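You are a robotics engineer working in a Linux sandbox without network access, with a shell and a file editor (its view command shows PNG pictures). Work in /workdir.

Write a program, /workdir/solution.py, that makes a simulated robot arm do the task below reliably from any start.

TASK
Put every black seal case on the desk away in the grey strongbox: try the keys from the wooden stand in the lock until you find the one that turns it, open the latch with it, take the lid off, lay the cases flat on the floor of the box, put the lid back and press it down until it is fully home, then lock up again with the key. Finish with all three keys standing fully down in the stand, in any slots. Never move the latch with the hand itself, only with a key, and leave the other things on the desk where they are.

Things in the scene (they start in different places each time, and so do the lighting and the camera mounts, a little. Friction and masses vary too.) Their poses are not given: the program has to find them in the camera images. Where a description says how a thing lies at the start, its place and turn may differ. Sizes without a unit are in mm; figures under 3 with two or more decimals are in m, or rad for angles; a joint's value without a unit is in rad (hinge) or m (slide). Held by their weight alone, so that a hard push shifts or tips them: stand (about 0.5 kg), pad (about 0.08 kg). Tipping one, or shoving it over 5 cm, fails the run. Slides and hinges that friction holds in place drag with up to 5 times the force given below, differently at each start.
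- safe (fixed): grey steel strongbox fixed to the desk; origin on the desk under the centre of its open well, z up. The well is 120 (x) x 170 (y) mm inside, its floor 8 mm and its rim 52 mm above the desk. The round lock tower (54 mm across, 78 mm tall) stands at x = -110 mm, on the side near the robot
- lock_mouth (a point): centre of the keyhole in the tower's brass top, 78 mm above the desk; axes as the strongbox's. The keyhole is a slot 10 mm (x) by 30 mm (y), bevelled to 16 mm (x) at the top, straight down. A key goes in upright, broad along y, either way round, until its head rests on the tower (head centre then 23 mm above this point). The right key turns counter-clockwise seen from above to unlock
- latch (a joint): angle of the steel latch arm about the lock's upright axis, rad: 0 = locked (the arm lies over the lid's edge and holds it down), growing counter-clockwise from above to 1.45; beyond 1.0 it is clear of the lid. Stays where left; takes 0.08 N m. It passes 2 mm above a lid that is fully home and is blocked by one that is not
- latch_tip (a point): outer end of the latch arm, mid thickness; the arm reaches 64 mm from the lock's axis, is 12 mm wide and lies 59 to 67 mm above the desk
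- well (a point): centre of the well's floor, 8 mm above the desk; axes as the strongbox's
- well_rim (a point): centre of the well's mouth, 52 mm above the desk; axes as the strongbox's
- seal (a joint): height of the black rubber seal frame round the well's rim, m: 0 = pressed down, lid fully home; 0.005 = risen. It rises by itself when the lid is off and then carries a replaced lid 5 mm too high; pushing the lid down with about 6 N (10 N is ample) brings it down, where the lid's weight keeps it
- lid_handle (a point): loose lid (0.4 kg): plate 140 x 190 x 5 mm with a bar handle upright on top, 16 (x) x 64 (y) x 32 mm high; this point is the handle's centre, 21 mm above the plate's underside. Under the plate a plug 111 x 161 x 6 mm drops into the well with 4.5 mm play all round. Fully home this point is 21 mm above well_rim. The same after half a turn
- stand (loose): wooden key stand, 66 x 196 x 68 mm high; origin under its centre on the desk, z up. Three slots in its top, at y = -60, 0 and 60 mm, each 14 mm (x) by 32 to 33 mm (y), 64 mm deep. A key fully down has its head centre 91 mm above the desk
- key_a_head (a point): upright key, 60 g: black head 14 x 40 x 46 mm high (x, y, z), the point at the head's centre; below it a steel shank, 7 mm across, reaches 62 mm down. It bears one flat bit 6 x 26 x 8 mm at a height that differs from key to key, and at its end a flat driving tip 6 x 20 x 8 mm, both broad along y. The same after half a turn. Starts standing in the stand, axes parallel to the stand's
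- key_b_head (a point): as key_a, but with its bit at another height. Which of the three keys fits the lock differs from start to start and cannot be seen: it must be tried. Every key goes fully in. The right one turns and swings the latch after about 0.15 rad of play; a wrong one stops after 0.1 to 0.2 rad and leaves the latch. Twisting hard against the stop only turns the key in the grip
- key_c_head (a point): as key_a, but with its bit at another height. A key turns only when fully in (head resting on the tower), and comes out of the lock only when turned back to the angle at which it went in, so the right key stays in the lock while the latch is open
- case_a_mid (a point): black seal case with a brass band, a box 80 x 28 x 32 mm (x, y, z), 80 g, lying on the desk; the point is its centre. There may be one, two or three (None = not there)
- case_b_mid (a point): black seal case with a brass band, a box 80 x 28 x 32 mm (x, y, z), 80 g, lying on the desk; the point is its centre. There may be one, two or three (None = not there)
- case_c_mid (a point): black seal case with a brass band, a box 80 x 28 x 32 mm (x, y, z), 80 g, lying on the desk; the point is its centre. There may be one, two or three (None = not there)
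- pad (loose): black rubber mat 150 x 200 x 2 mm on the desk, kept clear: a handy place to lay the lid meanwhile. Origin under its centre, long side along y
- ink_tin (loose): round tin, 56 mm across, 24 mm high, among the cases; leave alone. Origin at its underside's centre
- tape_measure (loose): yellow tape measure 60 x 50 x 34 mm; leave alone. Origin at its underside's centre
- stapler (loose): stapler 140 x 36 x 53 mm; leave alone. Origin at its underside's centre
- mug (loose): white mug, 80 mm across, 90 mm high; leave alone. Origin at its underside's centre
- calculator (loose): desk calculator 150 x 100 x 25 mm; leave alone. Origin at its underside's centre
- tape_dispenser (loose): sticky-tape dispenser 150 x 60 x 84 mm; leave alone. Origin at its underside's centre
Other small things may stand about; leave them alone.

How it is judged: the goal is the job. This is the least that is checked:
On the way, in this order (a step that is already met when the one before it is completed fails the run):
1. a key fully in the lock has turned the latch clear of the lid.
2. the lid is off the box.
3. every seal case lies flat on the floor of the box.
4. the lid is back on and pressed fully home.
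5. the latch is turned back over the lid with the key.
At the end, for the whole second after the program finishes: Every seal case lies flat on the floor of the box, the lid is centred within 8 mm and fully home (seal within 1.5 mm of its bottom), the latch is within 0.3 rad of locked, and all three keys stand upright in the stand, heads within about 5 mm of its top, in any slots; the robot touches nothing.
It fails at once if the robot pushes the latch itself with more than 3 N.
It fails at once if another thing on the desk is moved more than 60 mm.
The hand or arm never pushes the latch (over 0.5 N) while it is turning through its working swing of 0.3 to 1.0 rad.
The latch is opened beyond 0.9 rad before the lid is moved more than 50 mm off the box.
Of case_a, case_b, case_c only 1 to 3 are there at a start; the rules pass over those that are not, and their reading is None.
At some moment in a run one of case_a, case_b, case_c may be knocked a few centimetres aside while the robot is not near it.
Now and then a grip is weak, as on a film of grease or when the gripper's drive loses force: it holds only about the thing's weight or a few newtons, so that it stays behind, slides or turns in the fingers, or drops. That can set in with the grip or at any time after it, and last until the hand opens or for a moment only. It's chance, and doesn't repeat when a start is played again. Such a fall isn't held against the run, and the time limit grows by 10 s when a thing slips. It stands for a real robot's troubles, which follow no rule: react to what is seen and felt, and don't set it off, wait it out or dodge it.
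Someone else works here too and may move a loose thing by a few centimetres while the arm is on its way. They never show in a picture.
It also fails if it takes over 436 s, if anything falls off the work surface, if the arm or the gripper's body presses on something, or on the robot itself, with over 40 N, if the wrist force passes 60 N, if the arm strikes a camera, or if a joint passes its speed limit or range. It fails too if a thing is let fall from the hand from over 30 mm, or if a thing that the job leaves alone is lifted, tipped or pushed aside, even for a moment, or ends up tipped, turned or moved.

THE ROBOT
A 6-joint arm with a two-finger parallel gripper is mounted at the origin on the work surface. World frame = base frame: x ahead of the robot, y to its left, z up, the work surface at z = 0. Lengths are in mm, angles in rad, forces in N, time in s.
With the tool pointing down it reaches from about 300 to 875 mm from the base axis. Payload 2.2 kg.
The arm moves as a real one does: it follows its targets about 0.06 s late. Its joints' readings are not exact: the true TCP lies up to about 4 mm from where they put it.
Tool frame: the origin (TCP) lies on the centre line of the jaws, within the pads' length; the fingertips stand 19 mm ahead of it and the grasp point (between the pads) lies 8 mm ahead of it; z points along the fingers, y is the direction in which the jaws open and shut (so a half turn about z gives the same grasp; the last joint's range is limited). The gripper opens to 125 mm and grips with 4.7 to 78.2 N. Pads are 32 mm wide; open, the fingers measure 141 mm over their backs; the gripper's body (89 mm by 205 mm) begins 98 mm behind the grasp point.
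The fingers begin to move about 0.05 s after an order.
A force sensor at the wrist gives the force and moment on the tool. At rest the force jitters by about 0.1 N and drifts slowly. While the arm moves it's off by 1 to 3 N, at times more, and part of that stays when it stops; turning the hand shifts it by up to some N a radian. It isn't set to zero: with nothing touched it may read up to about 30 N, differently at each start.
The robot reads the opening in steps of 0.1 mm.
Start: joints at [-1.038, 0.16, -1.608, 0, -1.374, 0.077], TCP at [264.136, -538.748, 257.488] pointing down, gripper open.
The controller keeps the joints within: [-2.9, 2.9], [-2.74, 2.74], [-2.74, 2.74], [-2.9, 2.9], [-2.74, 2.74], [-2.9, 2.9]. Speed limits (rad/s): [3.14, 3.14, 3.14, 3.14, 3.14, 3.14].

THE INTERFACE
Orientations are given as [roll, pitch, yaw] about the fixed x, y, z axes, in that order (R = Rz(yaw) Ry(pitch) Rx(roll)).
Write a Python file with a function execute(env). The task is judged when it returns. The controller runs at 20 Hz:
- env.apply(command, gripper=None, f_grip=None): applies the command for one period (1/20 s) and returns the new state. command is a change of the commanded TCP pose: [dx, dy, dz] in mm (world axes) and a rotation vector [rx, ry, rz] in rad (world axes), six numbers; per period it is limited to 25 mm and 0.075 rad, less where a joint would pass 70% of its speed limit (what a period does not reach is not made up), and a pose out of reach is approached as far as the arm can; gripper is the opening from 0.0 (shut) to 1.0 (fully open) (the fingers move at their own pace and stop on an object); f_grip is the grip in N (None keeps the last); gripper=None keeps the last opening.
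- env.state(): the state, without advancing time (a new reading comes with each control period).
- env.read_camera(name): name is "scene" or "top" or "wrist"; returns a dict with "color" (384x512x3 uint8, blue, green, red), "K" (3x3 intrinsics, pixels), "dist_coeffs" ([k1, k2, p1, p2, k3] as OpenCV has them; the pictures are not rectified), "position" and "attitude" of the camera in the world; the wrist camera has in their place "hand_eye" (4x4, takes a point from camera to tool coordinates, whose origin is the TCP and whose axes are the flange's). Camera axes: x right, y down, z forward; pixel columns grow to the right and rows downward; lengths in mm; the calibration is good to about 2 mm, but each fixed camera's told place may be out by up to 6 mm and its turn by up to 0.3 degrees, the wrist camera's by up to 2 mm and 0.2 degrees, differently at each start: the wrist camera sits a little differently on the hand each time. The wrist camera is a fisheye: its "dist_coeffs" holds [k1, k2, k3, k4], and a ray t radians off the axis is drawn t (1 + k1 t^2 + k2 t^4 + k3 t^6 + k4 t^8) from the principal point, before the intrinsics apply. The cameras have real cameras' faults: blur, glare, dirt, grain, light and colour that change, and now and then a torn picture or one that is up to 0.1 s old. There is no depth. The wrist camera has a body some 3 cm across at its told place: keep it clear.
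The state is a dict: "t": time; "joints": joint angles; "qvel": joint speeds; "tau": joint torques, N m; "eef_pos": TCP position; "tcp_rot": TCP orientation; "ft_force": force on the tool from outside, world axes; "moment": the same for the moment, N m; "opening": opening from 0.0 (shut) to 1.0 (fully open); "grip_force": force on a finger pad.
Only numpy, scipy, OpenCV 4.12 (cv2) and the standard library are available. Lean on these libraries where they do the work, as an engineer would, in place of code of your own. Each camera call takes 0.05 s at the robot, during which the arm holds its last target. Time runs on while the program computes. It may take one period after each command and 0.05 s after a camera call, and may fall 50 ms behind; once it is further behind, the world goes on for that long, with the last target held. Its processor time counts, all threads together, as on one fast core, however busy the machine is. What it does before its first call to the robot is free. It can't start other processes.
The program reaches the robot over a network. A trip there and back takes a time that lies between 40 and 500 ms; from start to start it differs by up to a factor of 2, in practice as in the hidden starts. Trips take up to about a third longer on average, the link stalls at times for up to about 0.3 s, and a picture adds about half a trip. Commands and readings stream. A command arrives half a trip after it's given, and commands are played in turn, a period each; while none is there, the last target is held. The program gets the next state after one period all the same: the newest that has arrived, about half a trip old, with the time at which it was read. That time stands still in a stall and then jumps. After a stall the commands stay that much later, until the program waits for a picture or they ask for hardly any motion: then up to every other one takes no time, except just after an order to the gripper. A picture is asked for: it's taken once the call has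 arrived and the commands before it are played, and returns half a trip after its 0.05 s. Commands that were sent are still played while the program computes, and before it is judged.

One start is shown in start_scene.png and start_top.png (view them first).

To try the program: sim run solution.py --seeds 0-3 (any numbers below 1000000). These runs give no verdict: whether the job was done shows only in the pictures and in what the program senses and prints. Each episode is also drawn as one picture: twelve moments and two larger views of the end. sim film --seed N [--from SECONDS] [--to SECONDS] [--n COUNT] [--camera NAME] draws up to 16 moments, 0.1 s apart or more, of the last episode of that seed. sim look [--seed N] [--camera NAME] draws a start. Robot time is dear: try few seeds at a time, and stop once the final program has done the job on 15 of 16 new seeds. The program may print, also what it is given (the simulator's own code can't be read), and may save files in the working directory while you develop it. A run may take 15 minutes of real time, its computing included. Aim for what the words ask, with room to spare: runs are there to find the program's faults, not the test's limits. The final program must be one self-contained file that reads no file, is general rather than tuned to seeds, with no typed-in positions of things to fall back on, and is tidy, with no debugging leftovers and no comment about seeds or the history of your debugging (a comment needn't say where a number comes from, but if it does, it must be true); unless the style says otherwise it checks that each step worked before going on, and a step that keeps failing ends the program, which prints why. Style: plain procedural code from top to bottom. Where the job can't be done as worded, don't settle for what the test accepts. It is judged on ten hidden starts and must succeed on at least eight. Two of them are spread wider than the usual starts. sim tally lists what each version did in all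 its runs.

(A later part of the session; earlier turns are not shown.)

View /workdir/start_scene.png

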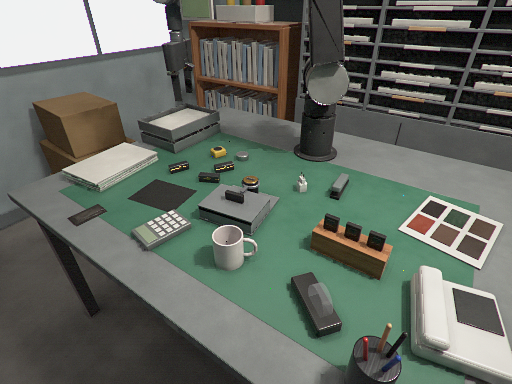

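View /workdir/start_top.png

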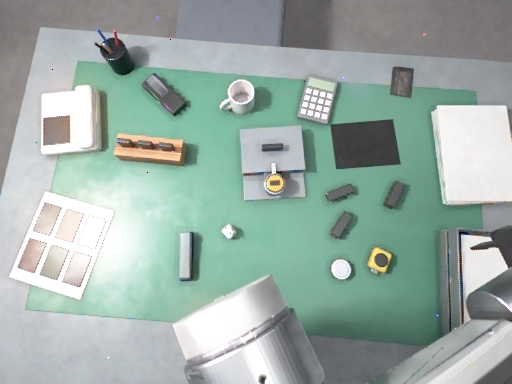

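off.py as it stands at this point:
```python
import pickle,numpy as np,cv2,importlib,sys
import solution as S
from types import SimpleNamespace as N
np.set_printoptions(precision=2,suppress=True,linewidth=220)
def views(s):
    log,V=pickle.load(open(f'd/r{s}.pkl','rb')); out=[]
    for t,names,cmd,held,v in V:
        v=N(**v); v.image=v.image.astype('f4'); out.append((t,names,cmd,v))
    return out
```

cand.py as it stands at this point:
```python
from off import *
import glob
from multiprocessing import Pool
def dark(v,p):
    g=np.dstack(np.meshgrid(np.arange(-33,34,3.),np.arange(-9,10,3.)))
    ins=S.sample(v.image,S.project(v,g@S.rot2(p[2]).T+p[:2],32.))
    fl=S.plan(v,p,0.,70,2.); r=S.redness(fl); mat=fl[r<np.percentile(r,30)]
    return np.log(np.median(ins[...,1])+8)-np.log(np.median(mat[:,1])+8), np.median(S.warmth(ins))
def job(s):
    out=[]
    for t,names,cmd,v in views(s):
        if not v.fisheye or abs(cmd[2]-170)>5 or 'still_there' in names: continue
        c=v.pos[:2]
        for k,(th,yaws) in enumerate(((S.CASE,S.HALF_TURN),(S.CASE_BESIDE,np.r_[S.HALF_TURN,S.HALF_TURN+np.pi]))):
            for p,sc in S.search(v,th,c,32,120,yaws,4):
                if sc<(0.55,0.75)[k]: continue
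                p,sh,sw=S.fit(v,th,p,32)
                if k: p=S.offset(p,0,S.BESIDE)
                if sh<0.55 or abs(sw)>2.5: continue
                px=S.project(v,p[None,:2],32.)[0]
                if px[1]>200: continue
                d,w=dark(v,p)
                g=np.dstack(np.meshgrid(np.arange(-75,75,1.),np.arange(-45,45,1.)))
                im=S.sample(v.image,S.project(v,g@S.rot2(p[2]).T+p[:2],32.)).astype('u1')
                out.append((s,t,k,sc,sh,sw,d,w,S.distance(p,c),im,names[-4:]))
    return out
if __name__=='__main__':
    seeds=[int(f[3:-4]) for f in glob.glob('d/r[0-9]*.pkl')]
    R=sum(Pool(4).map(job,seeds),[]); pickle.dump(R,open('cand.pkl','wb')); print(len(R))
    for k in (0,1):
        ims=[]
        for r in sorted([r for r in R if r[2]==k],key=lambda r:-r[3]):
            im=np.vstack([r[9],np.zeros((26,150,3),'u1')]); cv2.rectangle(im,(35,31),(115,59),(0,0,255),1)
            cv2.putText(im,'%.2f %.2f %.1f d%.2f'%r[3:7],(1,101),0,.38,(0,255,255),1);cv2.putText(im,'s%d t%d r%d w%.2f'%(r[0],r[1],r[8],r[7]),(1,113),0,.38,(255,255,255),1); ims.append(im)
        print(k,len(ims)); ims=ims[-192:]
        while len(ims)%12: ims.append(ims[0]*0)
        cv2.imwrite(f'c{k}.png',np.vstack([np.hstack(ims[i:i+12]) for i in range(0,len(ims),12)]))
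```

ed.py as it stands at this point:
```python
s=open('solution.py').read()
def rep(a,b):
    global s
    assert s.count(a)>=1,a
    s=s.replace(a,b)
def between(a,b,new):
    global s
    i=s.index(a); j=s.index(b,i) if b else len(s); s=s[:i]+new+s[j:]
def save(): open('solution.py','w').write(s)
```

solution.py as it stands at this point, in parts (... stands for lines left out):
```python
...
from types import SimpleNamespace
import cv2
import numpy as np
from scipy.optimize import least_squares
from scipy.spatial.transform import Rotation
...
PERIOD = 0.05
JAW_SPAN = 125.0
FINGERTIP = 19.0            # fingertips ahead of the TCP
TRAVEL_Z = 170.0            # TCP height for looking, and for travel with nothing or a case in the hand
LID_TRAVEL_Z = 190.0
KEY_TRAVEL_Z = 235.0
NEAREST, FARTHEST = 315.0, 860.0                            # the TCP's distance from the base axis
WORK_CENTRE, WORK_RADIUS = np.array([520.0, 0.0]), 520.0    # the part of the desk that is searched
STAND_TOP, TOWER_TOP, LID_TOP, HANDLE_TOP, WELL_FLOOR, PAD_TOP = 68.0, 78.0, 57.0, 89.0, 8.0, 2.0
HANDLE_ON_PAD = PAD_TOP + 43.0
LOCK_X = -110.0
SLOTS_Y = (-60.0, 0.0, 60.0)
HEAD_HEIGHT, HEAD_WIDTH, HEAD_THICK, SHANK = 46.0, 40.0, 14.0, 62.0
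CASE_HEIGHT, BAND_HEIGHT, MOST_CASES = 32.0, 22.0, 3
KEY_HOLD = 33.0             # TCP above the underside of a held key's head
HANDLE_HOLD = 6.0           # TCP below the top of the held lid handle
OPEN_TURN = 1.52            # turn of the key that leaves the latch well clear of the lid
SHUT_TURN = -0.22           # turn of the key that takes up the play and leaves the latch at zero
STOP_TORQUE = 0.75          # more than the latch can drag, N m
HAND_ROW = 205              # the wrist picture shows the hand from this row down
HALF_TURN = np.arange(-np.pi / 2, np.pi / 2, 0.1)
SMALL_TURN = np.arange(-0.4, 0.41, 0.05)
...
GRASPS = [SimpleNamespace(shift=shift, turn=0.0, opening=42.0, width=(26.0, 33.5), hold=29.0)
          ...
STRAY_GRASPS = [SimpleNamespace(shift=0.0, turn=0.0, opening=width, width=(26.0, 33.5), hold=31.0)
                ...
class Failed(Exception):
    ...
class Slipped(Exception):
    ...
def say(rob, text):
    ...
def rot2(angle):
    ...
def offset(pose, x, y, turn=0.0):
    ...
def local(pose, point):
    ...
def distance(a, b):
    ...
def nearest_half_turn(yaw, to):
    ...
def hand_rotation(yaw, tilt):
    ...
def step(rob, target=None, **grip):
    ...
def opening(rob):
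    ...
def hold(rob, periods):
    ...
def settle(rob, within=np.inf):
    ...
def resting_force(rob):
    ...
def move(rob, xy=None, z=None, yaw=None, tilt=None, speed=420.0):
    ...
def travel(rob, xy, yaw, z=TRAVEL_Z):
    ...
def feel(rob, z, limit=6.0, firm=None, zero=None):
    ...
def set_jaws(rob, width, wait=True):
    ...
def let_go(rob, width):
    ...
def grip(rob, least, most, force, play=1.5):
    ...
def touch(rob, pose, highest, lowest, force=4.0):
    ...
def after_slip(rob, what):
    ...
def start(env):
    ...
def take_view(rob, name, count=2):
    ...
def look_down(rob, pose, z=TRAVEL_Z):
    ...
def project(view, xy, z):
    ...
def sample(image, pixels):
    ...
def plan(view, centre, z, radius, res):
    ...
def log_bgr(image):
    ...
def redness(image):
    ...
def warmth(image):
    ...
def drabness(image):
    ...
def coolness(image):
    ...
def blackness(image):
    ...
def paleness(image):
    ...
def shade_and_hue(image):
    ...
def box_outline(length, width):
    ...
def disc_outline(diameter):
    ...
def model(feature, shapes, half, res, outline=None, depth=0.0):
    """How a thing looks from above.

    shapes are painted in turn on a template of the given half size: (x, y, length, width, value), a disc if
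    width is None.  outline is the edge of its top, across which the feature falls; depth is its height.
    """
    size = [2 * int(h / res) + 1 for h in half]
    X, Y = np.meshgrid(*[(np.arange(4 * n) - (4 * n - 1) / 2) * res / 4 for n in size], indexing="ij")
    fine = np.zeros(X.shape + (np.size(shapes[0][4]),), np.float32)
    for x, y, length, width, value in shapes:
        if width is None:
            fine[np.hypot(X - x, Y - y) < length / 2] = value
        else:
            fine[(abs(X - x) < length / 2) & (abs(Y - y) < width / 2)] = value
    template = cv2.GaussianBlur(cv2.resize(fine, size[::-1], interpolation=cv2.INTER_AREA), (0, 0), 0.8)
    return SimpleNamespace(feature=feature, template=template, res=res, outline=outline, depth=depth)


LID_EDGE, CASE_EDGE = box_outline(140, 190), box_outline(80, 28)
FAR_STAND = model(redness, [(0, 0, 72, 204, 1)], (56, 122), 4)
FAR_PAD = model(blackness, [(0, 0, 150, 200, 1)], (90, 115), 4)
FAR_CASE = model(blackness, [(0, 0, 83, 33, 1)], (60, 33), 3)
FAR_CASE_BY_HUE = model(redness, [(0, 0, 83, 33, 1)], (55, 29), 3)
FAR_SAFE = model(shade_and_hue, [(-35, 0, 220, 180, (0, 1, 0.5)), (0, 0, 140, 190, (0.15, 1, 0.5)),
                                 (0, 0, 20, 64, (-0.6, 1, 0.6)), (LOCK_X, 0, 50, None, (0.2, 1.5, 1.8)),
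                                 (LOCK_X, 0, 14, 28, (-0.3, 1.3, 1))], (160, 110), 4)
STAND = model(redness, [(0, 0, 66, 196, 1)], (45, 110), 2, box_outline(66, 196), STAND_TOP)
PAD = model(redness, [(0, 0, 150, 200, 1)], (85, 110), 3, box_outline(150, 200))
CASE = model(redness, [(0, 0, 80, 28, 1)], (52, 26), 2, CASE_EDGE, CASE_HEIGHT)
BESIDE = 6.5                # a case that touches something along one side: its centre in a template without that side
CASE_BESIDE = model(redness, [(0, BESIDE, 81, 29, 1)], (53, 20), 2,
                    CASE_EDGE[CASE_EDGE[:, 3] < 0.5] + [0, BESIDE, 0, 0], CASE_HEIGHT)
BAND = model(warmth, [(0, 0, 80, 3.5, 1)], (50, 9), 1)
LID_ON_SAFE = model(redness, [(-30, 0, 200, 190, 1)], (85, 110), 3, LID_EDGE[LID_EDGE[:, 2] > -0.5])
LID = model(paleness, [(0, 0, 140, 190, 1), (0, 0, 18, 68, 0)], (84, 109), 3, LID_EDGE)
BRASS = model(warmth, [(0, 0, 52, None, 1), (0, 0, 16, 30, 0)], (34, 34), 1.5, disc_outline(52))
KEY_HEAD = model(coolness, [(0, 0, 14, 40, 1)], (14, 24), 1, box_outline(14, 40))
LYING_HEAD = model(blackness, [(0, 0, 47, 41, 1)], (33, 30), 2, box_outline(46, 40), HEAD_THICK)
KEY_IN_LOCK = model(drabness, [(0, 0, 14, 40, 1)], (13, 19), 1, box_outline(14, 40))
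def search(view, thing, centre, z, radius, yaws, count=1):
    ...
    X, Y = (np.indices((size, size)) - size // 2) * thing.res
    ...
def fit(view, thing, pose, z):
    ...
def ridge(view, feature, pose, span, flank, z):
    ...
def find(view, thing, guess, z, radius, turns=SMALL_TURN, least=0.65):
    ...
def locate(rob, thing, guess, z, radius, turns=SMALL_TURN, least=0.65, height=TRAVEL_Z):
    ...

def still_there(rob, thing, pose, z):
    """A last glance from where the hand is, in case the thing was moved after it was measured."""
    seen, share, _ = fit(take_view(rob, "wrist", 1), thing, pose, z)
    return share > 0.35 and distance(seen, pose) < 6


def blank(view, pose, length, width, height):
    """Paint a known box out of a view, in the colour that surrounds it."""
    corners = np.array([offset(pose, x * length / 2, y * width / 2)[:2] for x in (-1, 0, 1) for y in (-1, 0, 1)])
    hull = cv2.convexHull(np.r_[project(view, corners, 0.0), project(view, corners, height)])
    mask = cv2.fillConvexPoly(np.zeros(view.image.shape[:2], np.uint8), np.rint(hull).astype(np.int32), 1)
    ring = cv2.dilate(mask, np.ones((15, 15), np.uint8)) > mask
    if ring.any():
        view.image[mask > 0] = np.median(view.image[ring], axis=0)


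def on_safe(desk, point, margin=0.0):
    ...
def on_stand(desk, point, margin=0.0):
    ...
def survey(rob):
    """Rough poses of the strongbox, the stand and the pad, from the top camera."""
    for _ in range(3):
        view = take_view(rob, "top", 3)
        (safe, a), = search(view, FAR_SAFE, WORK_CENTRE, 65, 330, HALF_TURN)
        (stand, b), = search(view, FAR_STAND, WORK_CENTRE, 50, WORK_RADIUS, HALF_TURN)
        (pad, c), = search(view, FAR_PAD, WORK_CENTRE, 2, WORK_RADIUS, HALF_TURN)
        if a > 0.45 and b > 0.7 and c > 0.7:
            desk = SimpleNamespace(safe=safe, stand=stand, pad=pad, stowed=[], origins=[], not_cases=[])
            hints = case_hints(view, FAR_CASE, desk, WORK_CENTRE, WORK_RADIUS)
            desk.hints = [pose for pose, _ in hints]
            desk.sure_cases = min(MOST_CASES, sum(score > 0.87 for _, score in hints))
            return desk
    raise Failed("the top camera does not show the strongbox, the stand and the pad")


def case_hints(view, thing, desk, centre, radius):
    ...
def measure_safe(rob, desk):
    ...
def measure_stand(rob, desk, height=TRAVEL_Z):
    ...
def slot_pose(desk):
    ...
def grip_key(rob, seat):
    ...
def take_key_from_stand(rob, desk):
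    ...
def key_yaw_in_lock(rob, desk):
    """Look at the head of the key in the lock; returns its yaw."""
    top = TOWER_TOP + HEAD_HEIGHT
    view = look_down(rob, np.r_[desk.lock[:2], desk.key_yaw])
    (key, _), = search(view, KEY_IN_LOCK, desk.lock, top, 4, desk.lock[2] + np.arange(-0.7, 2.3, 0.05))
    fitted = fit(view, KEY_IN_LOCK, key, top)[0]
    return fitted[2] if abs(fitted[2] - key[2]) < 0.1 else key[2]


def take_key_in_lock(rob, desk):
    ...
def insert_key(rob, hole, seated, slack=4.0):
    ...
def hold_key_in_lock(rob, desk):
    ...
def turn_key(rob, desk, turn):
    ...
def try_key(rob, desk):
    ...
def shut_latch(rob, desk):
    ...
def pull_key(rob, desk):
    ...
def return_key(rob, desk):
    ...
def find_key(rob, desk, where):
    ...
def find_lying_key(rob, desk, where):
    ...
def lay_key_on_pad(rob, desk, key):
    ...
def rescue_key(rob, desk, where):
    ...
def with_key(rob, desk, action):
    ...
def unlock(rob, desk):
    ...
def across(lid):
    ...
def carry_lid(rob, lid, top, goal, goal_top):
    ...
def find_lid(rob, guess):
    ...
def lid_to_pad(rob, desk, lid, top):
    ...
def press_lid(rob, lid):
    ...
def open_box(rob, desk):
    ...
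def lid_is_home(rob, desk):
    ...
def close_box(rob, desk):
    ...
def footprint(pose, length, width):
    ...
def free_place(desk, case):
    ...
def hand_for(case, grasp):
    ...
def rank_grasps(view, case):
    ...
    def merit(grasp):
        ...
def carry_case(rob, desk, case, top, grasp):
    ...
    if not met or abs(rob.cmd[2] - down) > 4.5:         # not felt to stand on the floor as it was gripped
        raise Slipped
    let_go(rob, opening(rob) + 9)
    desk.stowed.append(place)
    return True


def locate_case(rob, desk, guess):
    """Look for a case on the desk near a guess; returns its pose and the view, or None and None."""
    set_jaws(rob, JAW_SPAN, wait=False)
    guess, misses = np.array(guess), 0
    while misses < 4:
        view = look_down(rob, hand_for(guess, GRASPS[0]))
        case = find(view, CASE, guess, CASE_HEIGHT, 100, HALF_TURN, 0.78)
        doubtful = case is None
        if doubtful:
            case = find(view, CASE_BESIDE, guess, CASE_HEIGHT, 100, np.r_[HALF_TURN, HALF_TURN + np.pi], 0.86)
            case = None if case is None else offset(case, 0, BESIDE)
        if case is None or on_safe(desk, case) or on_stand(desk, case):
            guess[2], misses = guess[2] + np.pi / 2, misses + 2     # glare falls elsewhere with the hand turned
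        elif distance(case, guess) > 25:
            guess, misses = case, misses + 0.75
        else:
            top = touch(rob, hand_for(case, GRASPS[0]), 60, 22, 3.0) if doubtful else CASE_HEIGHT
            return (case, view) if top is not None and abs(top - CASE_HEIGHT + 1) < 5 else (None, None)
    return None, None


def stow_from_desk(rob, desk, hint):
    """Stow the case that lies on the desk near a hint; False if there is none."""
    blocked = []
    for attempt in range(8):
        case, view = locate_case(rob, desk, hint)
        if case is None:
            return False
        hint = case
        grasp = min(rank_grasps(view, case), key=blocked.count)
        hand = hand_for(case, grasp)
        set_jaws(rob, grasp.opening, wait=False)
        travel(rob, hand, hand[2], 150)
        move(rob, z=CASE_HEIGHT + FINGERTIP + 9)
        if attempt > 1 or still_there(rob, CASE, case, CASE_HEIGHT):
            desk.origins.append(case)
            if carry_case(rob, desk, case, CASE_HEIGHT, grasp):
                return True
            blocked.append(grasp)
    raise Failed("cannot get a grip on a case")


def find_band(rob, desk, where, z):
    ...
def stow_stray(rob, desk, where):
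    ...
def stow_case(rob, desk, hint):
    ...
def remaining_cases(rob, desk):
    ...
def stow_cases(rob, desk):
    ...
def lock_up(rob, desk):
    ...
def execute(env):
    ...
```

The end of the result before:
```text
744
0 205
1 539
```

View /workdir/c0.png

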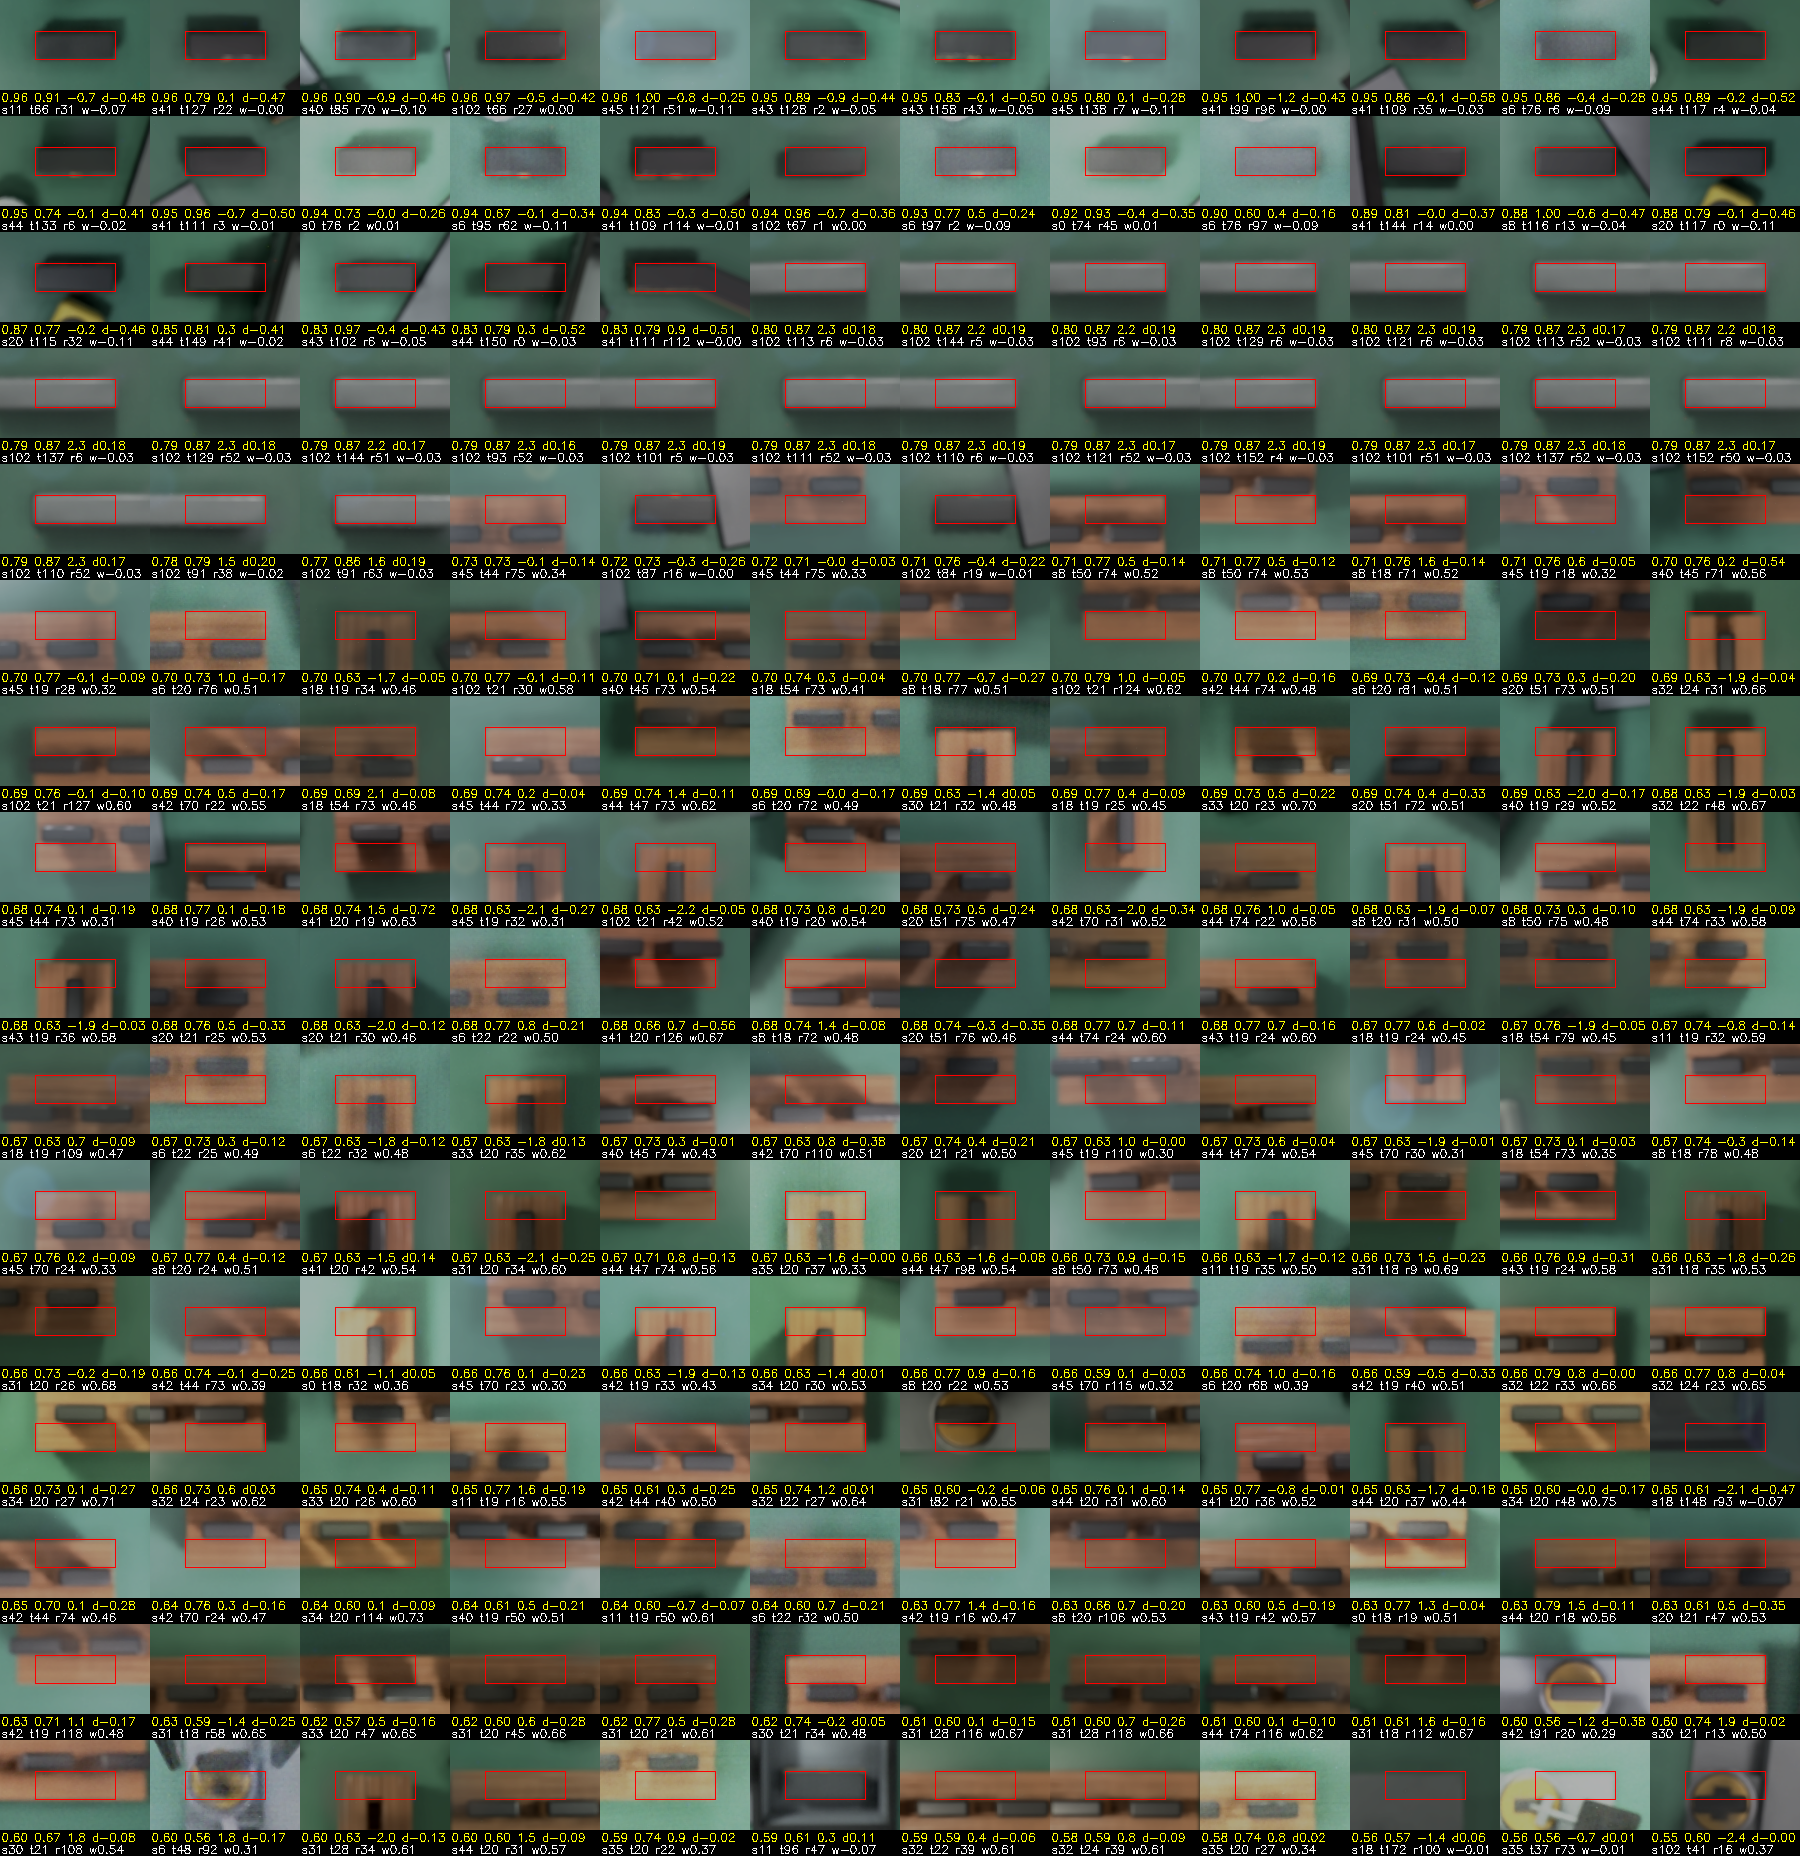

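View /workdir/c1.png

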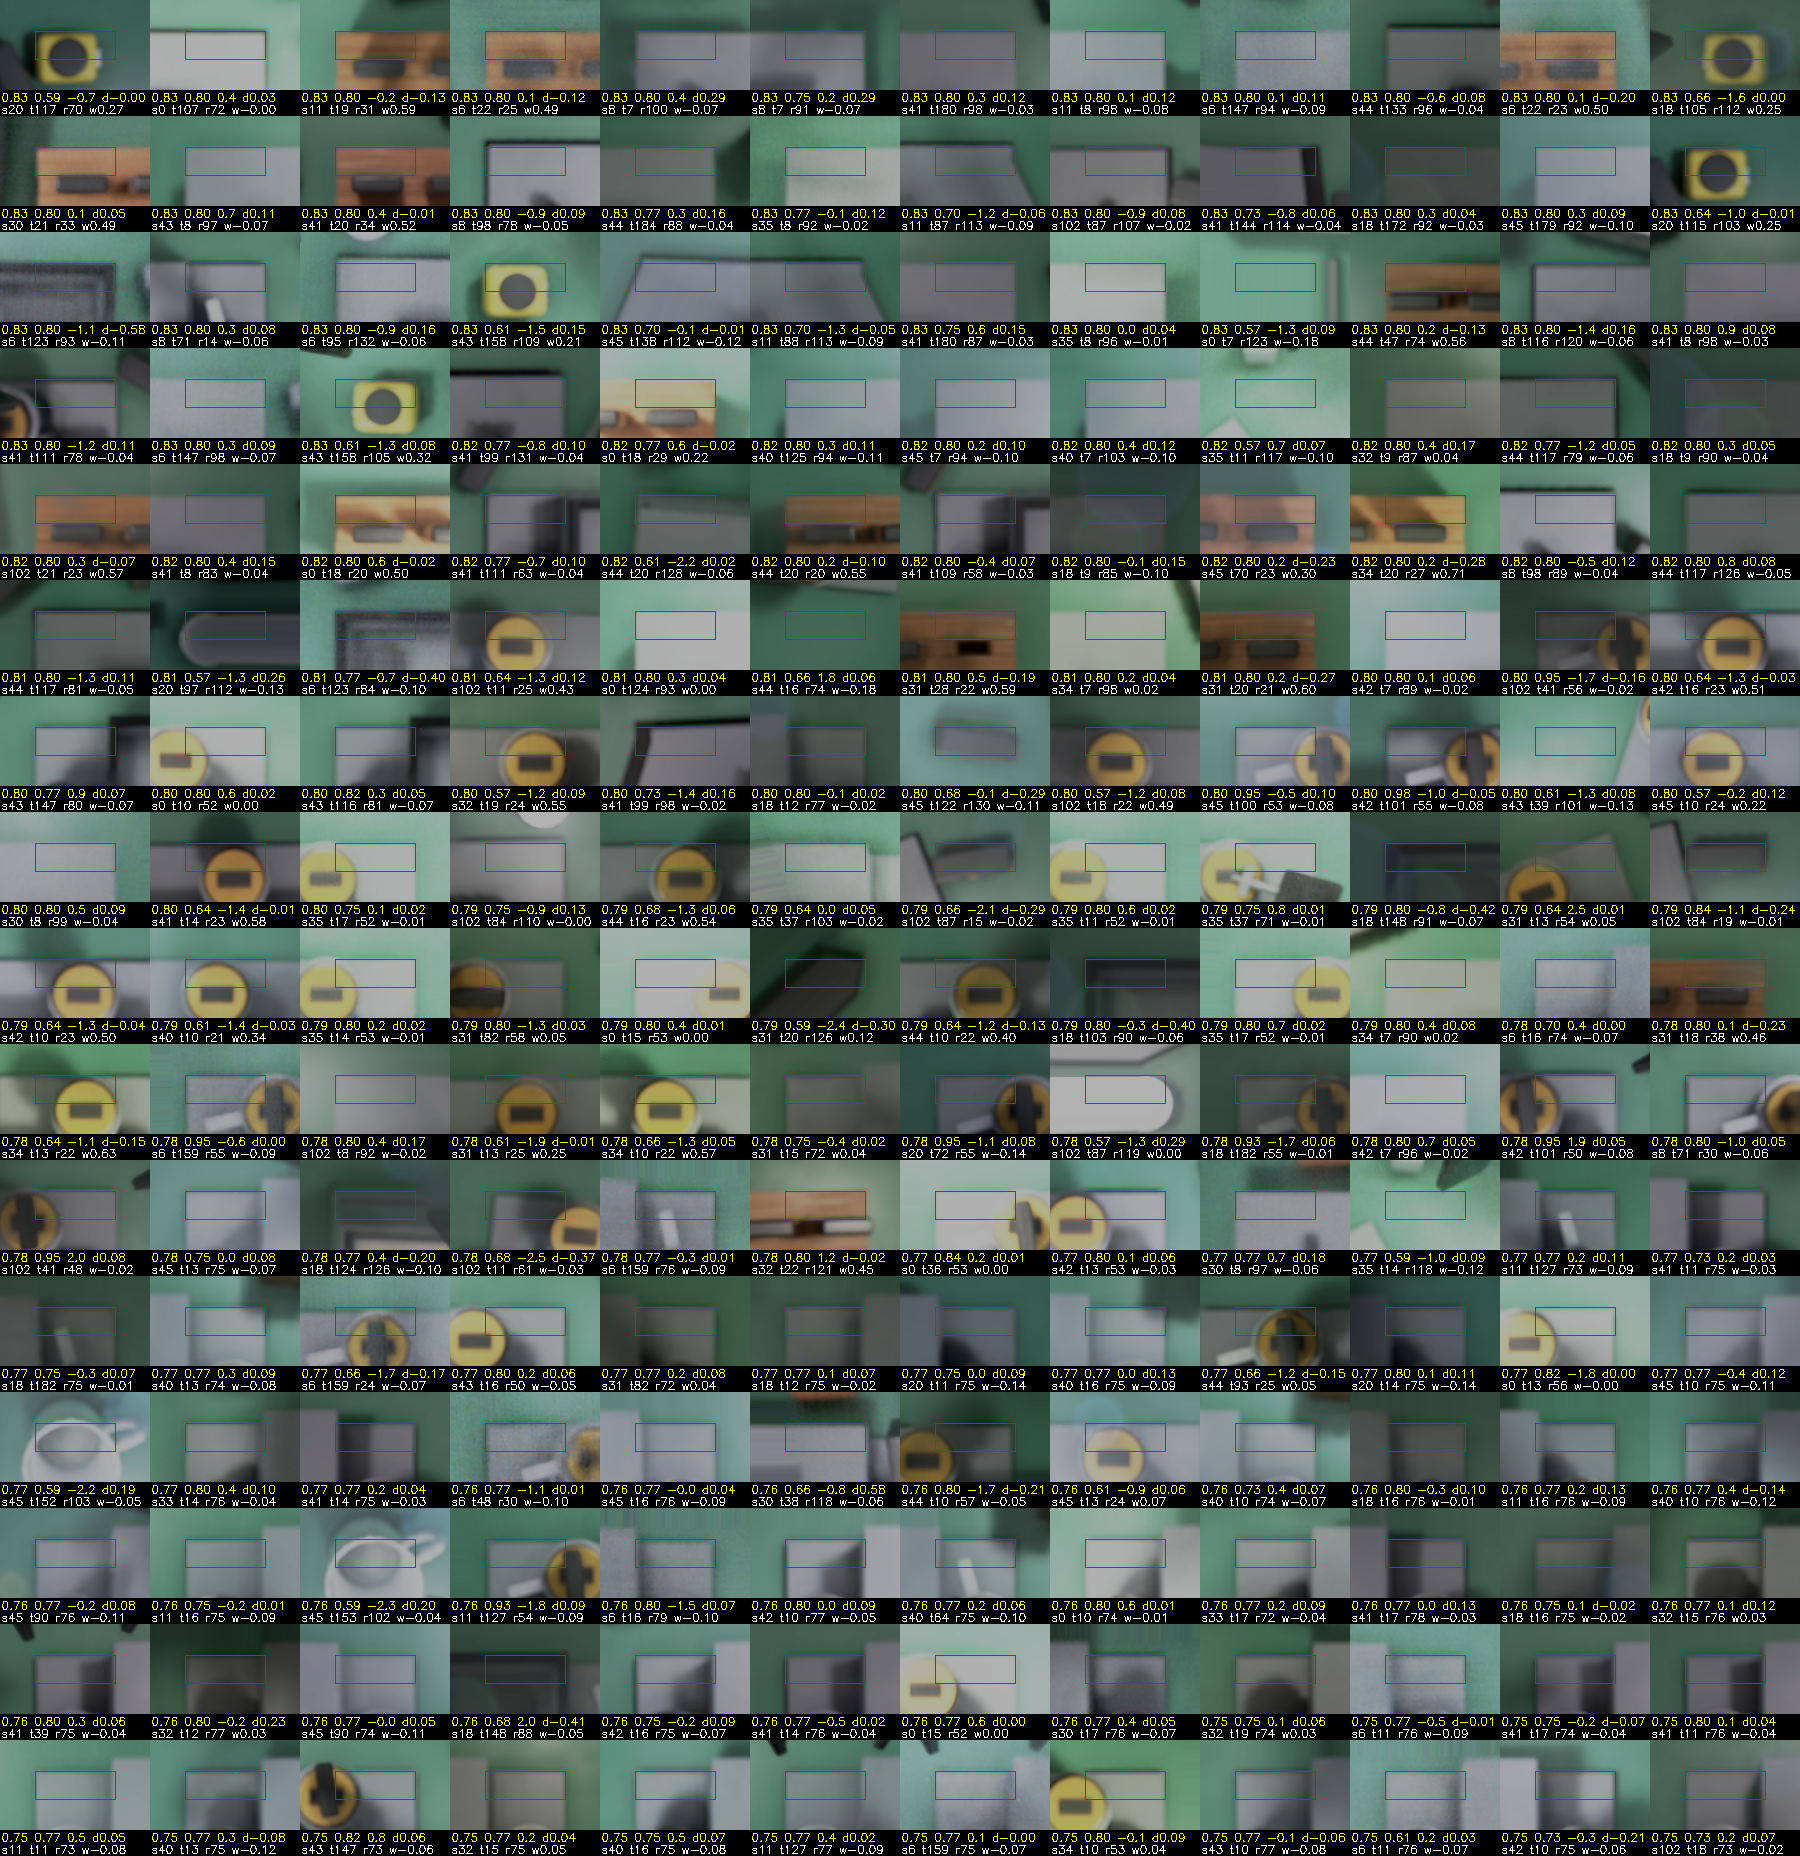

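```bash
cd /workdir && cp solution.py solution_v11.py && cp solution_dbg.py solution.py && cat > clean.py <<'P'
import re
s=open('solution_dbg.py').read()
s=re.sub(r'def debug\(\*a\).*\n\n\n','',s)
s=re.sub(r'(?m)^ *debug\(.*\n','',s)
open('solution.py','w').write(s)
P
sed -i "s/'solution.py'/'solution_dbg.py'/g" ed.py && python3 - <<'P'
exec(open('ed.py').read())
rep("(key, score), = search(view, KEY_IN_LOCK","(key, _), = search(view, KEY_IN_LOCK")
rep("fitted, share, _ = fit(view, KEY_IN_LOCK, key, top)","fitted = fit(view, KEY_IN_LOCK, key, top)[0]")
rep("fitted - desk.lock, score, share)","fitted - desk.lock)")
between("LID_EDGE = box_outline","FAR_STAND =","LID_EDGE, CASE_EDGE = box_outline(140, 190), box_outline(80, 28)\n")
between("CASE = model(redness, [(0, 0, 80, 28, 1)]","BAND = model",'''CASE = model(redness, [(0, 0, 80, 28, 1)], (52, 26), 2, CASE_EDGE, CASE_HEIGHT)
BESIDE = 6.5                # a case that touches something along one side: its centre in a template without that side
CASE_BESIDE = model(redness, [(0, BESIDE, 81, 29, 1)], (53, 20), 2,
                    CASE_EDGE[CASE_EDGE[:, 3] < 0.5] + [0, BESIDE, 0, 0], CASE_HEIGHT)
''')
rep('''def blank(view''','''def is_black(view, case):
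    """True if the top of a supposed case is darker than the green mat round it."""
    grid = np.dstack(np.meshgrid(np.arange(-33, 34, 3.0), np.arange(-9, 10, 3.0)))
    top = sample(view.image, project(view, grid @ rot2(case[2]).T + case[:2], CASE_HEIGHT))
    near = plan(view, case, 0.0, 70, 2.0)
    mat = near[redness(near) <= np.percentile(redness(near), 30)]
    return np.percentile(top[..., 1], 70) < 0.92 * np.median(mat[:, 1])


def blank(view''')
between("def locate_case(","def stow_from_desk(",'''def likeliest_case(view, desk, guess):
    """The likeliest case near a guess, and whether it is beyond doubt, as it is when it lies clear of other things."""
    for thing, yaws, beside, least in ((CASE, HALF_TURN, 0.0, 0.62),
                                       (CASE_BESIDE, np.r_[HALF_TURN, HALF_TURN + np.pi], BESIDE, 0.78)):
        for match, score in search(view, thing, guess, CASE_HEIGHT, 100, yaws, 4):
            match, share, swelling = fit(view, thing, match, CASE_HEIGHT)
            case, sure = offset(match, 0, beside), thing is CASE and score > 0.86
            other = (on_safe(desk, case, 5) or on_stand(desk, case, 10)
                     or any(distance(case, felt) < 20 for felt in desk.felt_wrong))
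            if score > least and share > 0.55 and abs(swelling) < 1.7 and not other and (sure or is_black(view, case)):
                debug("case", case, score, share, swelling, beside)
                return case, sure
    return None, False


def locate_case(rob, desk, guess):
    """Look for a case on the desk near a guess; returns its pose and the view, or None and None."""
    guess, misses = np.array(guess), 0
    while misses < 4:
        set_jaws(rob, JAW_SPAN, wait=False)
        view = look_down(rob, hand_for(guess, GRASPS[0]))
        case, sure = likeliest_case(view, desk, guess)
        if case is None:
            guess[2], misses = guess[2] + np.pi / 2, misses + 2     # glare falls elsewhere with the hand turned
        elif distance(case, guess) > 25:
            guess, misses = case, misses + 0.75
        else:
            top = CASE_HEIGHT if sure else touch(rob, hand_for(case, GRASPS[0]), 90, 22, 3.0)
            if top is not None and abs(top - CASE_HEIGHT + 1) < 5:
                return case, view
            desk.felt_wrong.append(case)
            misses += 1
    return None, None


''')
rep("stowed=[], origins=[], not_cases=[])","stowed=[], origins=[], not_cases=[], felt_wrong=[])")
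save()
P
python3 clean.py
cat > syn.py <<'P'
from off import *
import glob,copy
from multiprocessing import Pool
def paint(v,pts,z,col,rng):
    hull=cv2.convexHull(np.r_[S.project(v,pts,0.),S.project(v,pts,z)])
    m=cv2.fillConvexPoly(np.zeros((384,512),'f4'),np.rint(hull*16).astype('i4'),1,cv2.LINE_8,4)
    m=cv2.GaussianBlur(cv2.erode(m,np.ones((2,2)))*.5+m*.5,(0,0),1.8)[...,None]
    v.image=(v.image*(1-m)+m*(col+rng.normal(0,.7,v.image.shape))).astype('f4')
def rect(p,l,w): return np.array([S.offset(p,x*l/2,y*w/2)[:2] for x,y in ((-1,-1),(1,-1),(1,1),(-1,1))])
def job(s):
    rng=np.random.default_rng(s); out=[]
    desk=N(safe=np.array([5e3,0,0]),stand=np.array([5e3,0,0]),felt_wrong=[])
    for t,names,cmd,v0 in views(s):
        if 'locate_case' not in names: continue
        c,sure=S.likeliest_case(v0,desk,v0.pos)
        if not sure or S.distance(c,v0.pos)>35: continue
        col=np.median(S.plan(v0,c,32.,8,1.).reshape(-1,3),0)
        for k in range(10):
            v=copy.copy(v0); kind=('case','case','case','lid','tin')[k%5]
            l,w,z,cc={'case':(80,28,32.,col),'lid':(150,200,11.,col*1.7),'tin':(56,56,24.,col*0+np.clip(col.mean()*2.6,0,250))}[kind]
            yaw=c[2]+(rng.choice([0,0,np.pi/2])+rng.normal(0,.05) if rng.random()<.6 else rng.uniform(0,3.14)); a=rng.uniform(0,6.3)
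            for r in np.arange(20,200,.5):
                p=np.r_[c[:2]+r*np.array([np.cos(a),np.sin(a)]),yaw]
                pts=rect(p,l,w) if kind!='tin' else p[:2]+S.disc_outline(56)[:,:2]
                if cv2.intersectConvexConvex(pts.astype('f4'),rect(c,80,28).astype('f4'))[0]<=0: break
            paint(v,pts,z,cc,rng); 
            if kind!='case': paint(v,rect(c,79,27),32.,col,rng)
            g,su=S.likeliest_case(v,desk,v0.pos)
            ok=False
            if g is not None:
                for q in [c]+[p]*(kind=='case'):
                    e=S.local(q,g); ok|=abs(e[0])<7 and abs(e[1])<3 and abs(np.sin(q[2]-g[2]))<.08
            im=None
            if not ok:
                if g is not None: cv2.polylines(v.image,[S.project(v,rect(g,80,28),32.).astype('i4')],True,(0,0,255))
                im=S.plan(v,c,32.,100,1.).clip(0,255).astype('u1')
            out.append((kind,ok,g is None,su,im))
    return out
if __name__=='__main__':
    R=sum(Pool(4).map(job,[int(f[3:-4]) for f in glob.glob('d/r[0-9]*.pkl')]),[])
    for k in ('case','lid','tin'):
        r=[x for x in R if x[0]==k]; print(k,len(r),'ok',sum(x[1] for x in r),'none',sum(x[2] for x in r),'sure',sum(x[3] for x in r))
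    ims=[x[4] for x in R if x[4] is not None][:48]
    while len(ims)%8: ims.append(ims[0]*0)
    cv2.imwrite('m.png',np.vstack([np.hstack(ims[i:i+8]) for i in range(0,len(ims),8)]))
P
python3 syn.py
```

View /workdir/m.png

```text
case 54 ok 49 none 0 sure 18
lid 18 ok 15 none 0 sure 2
tin 18 ok 17 none 0 sure 2
```

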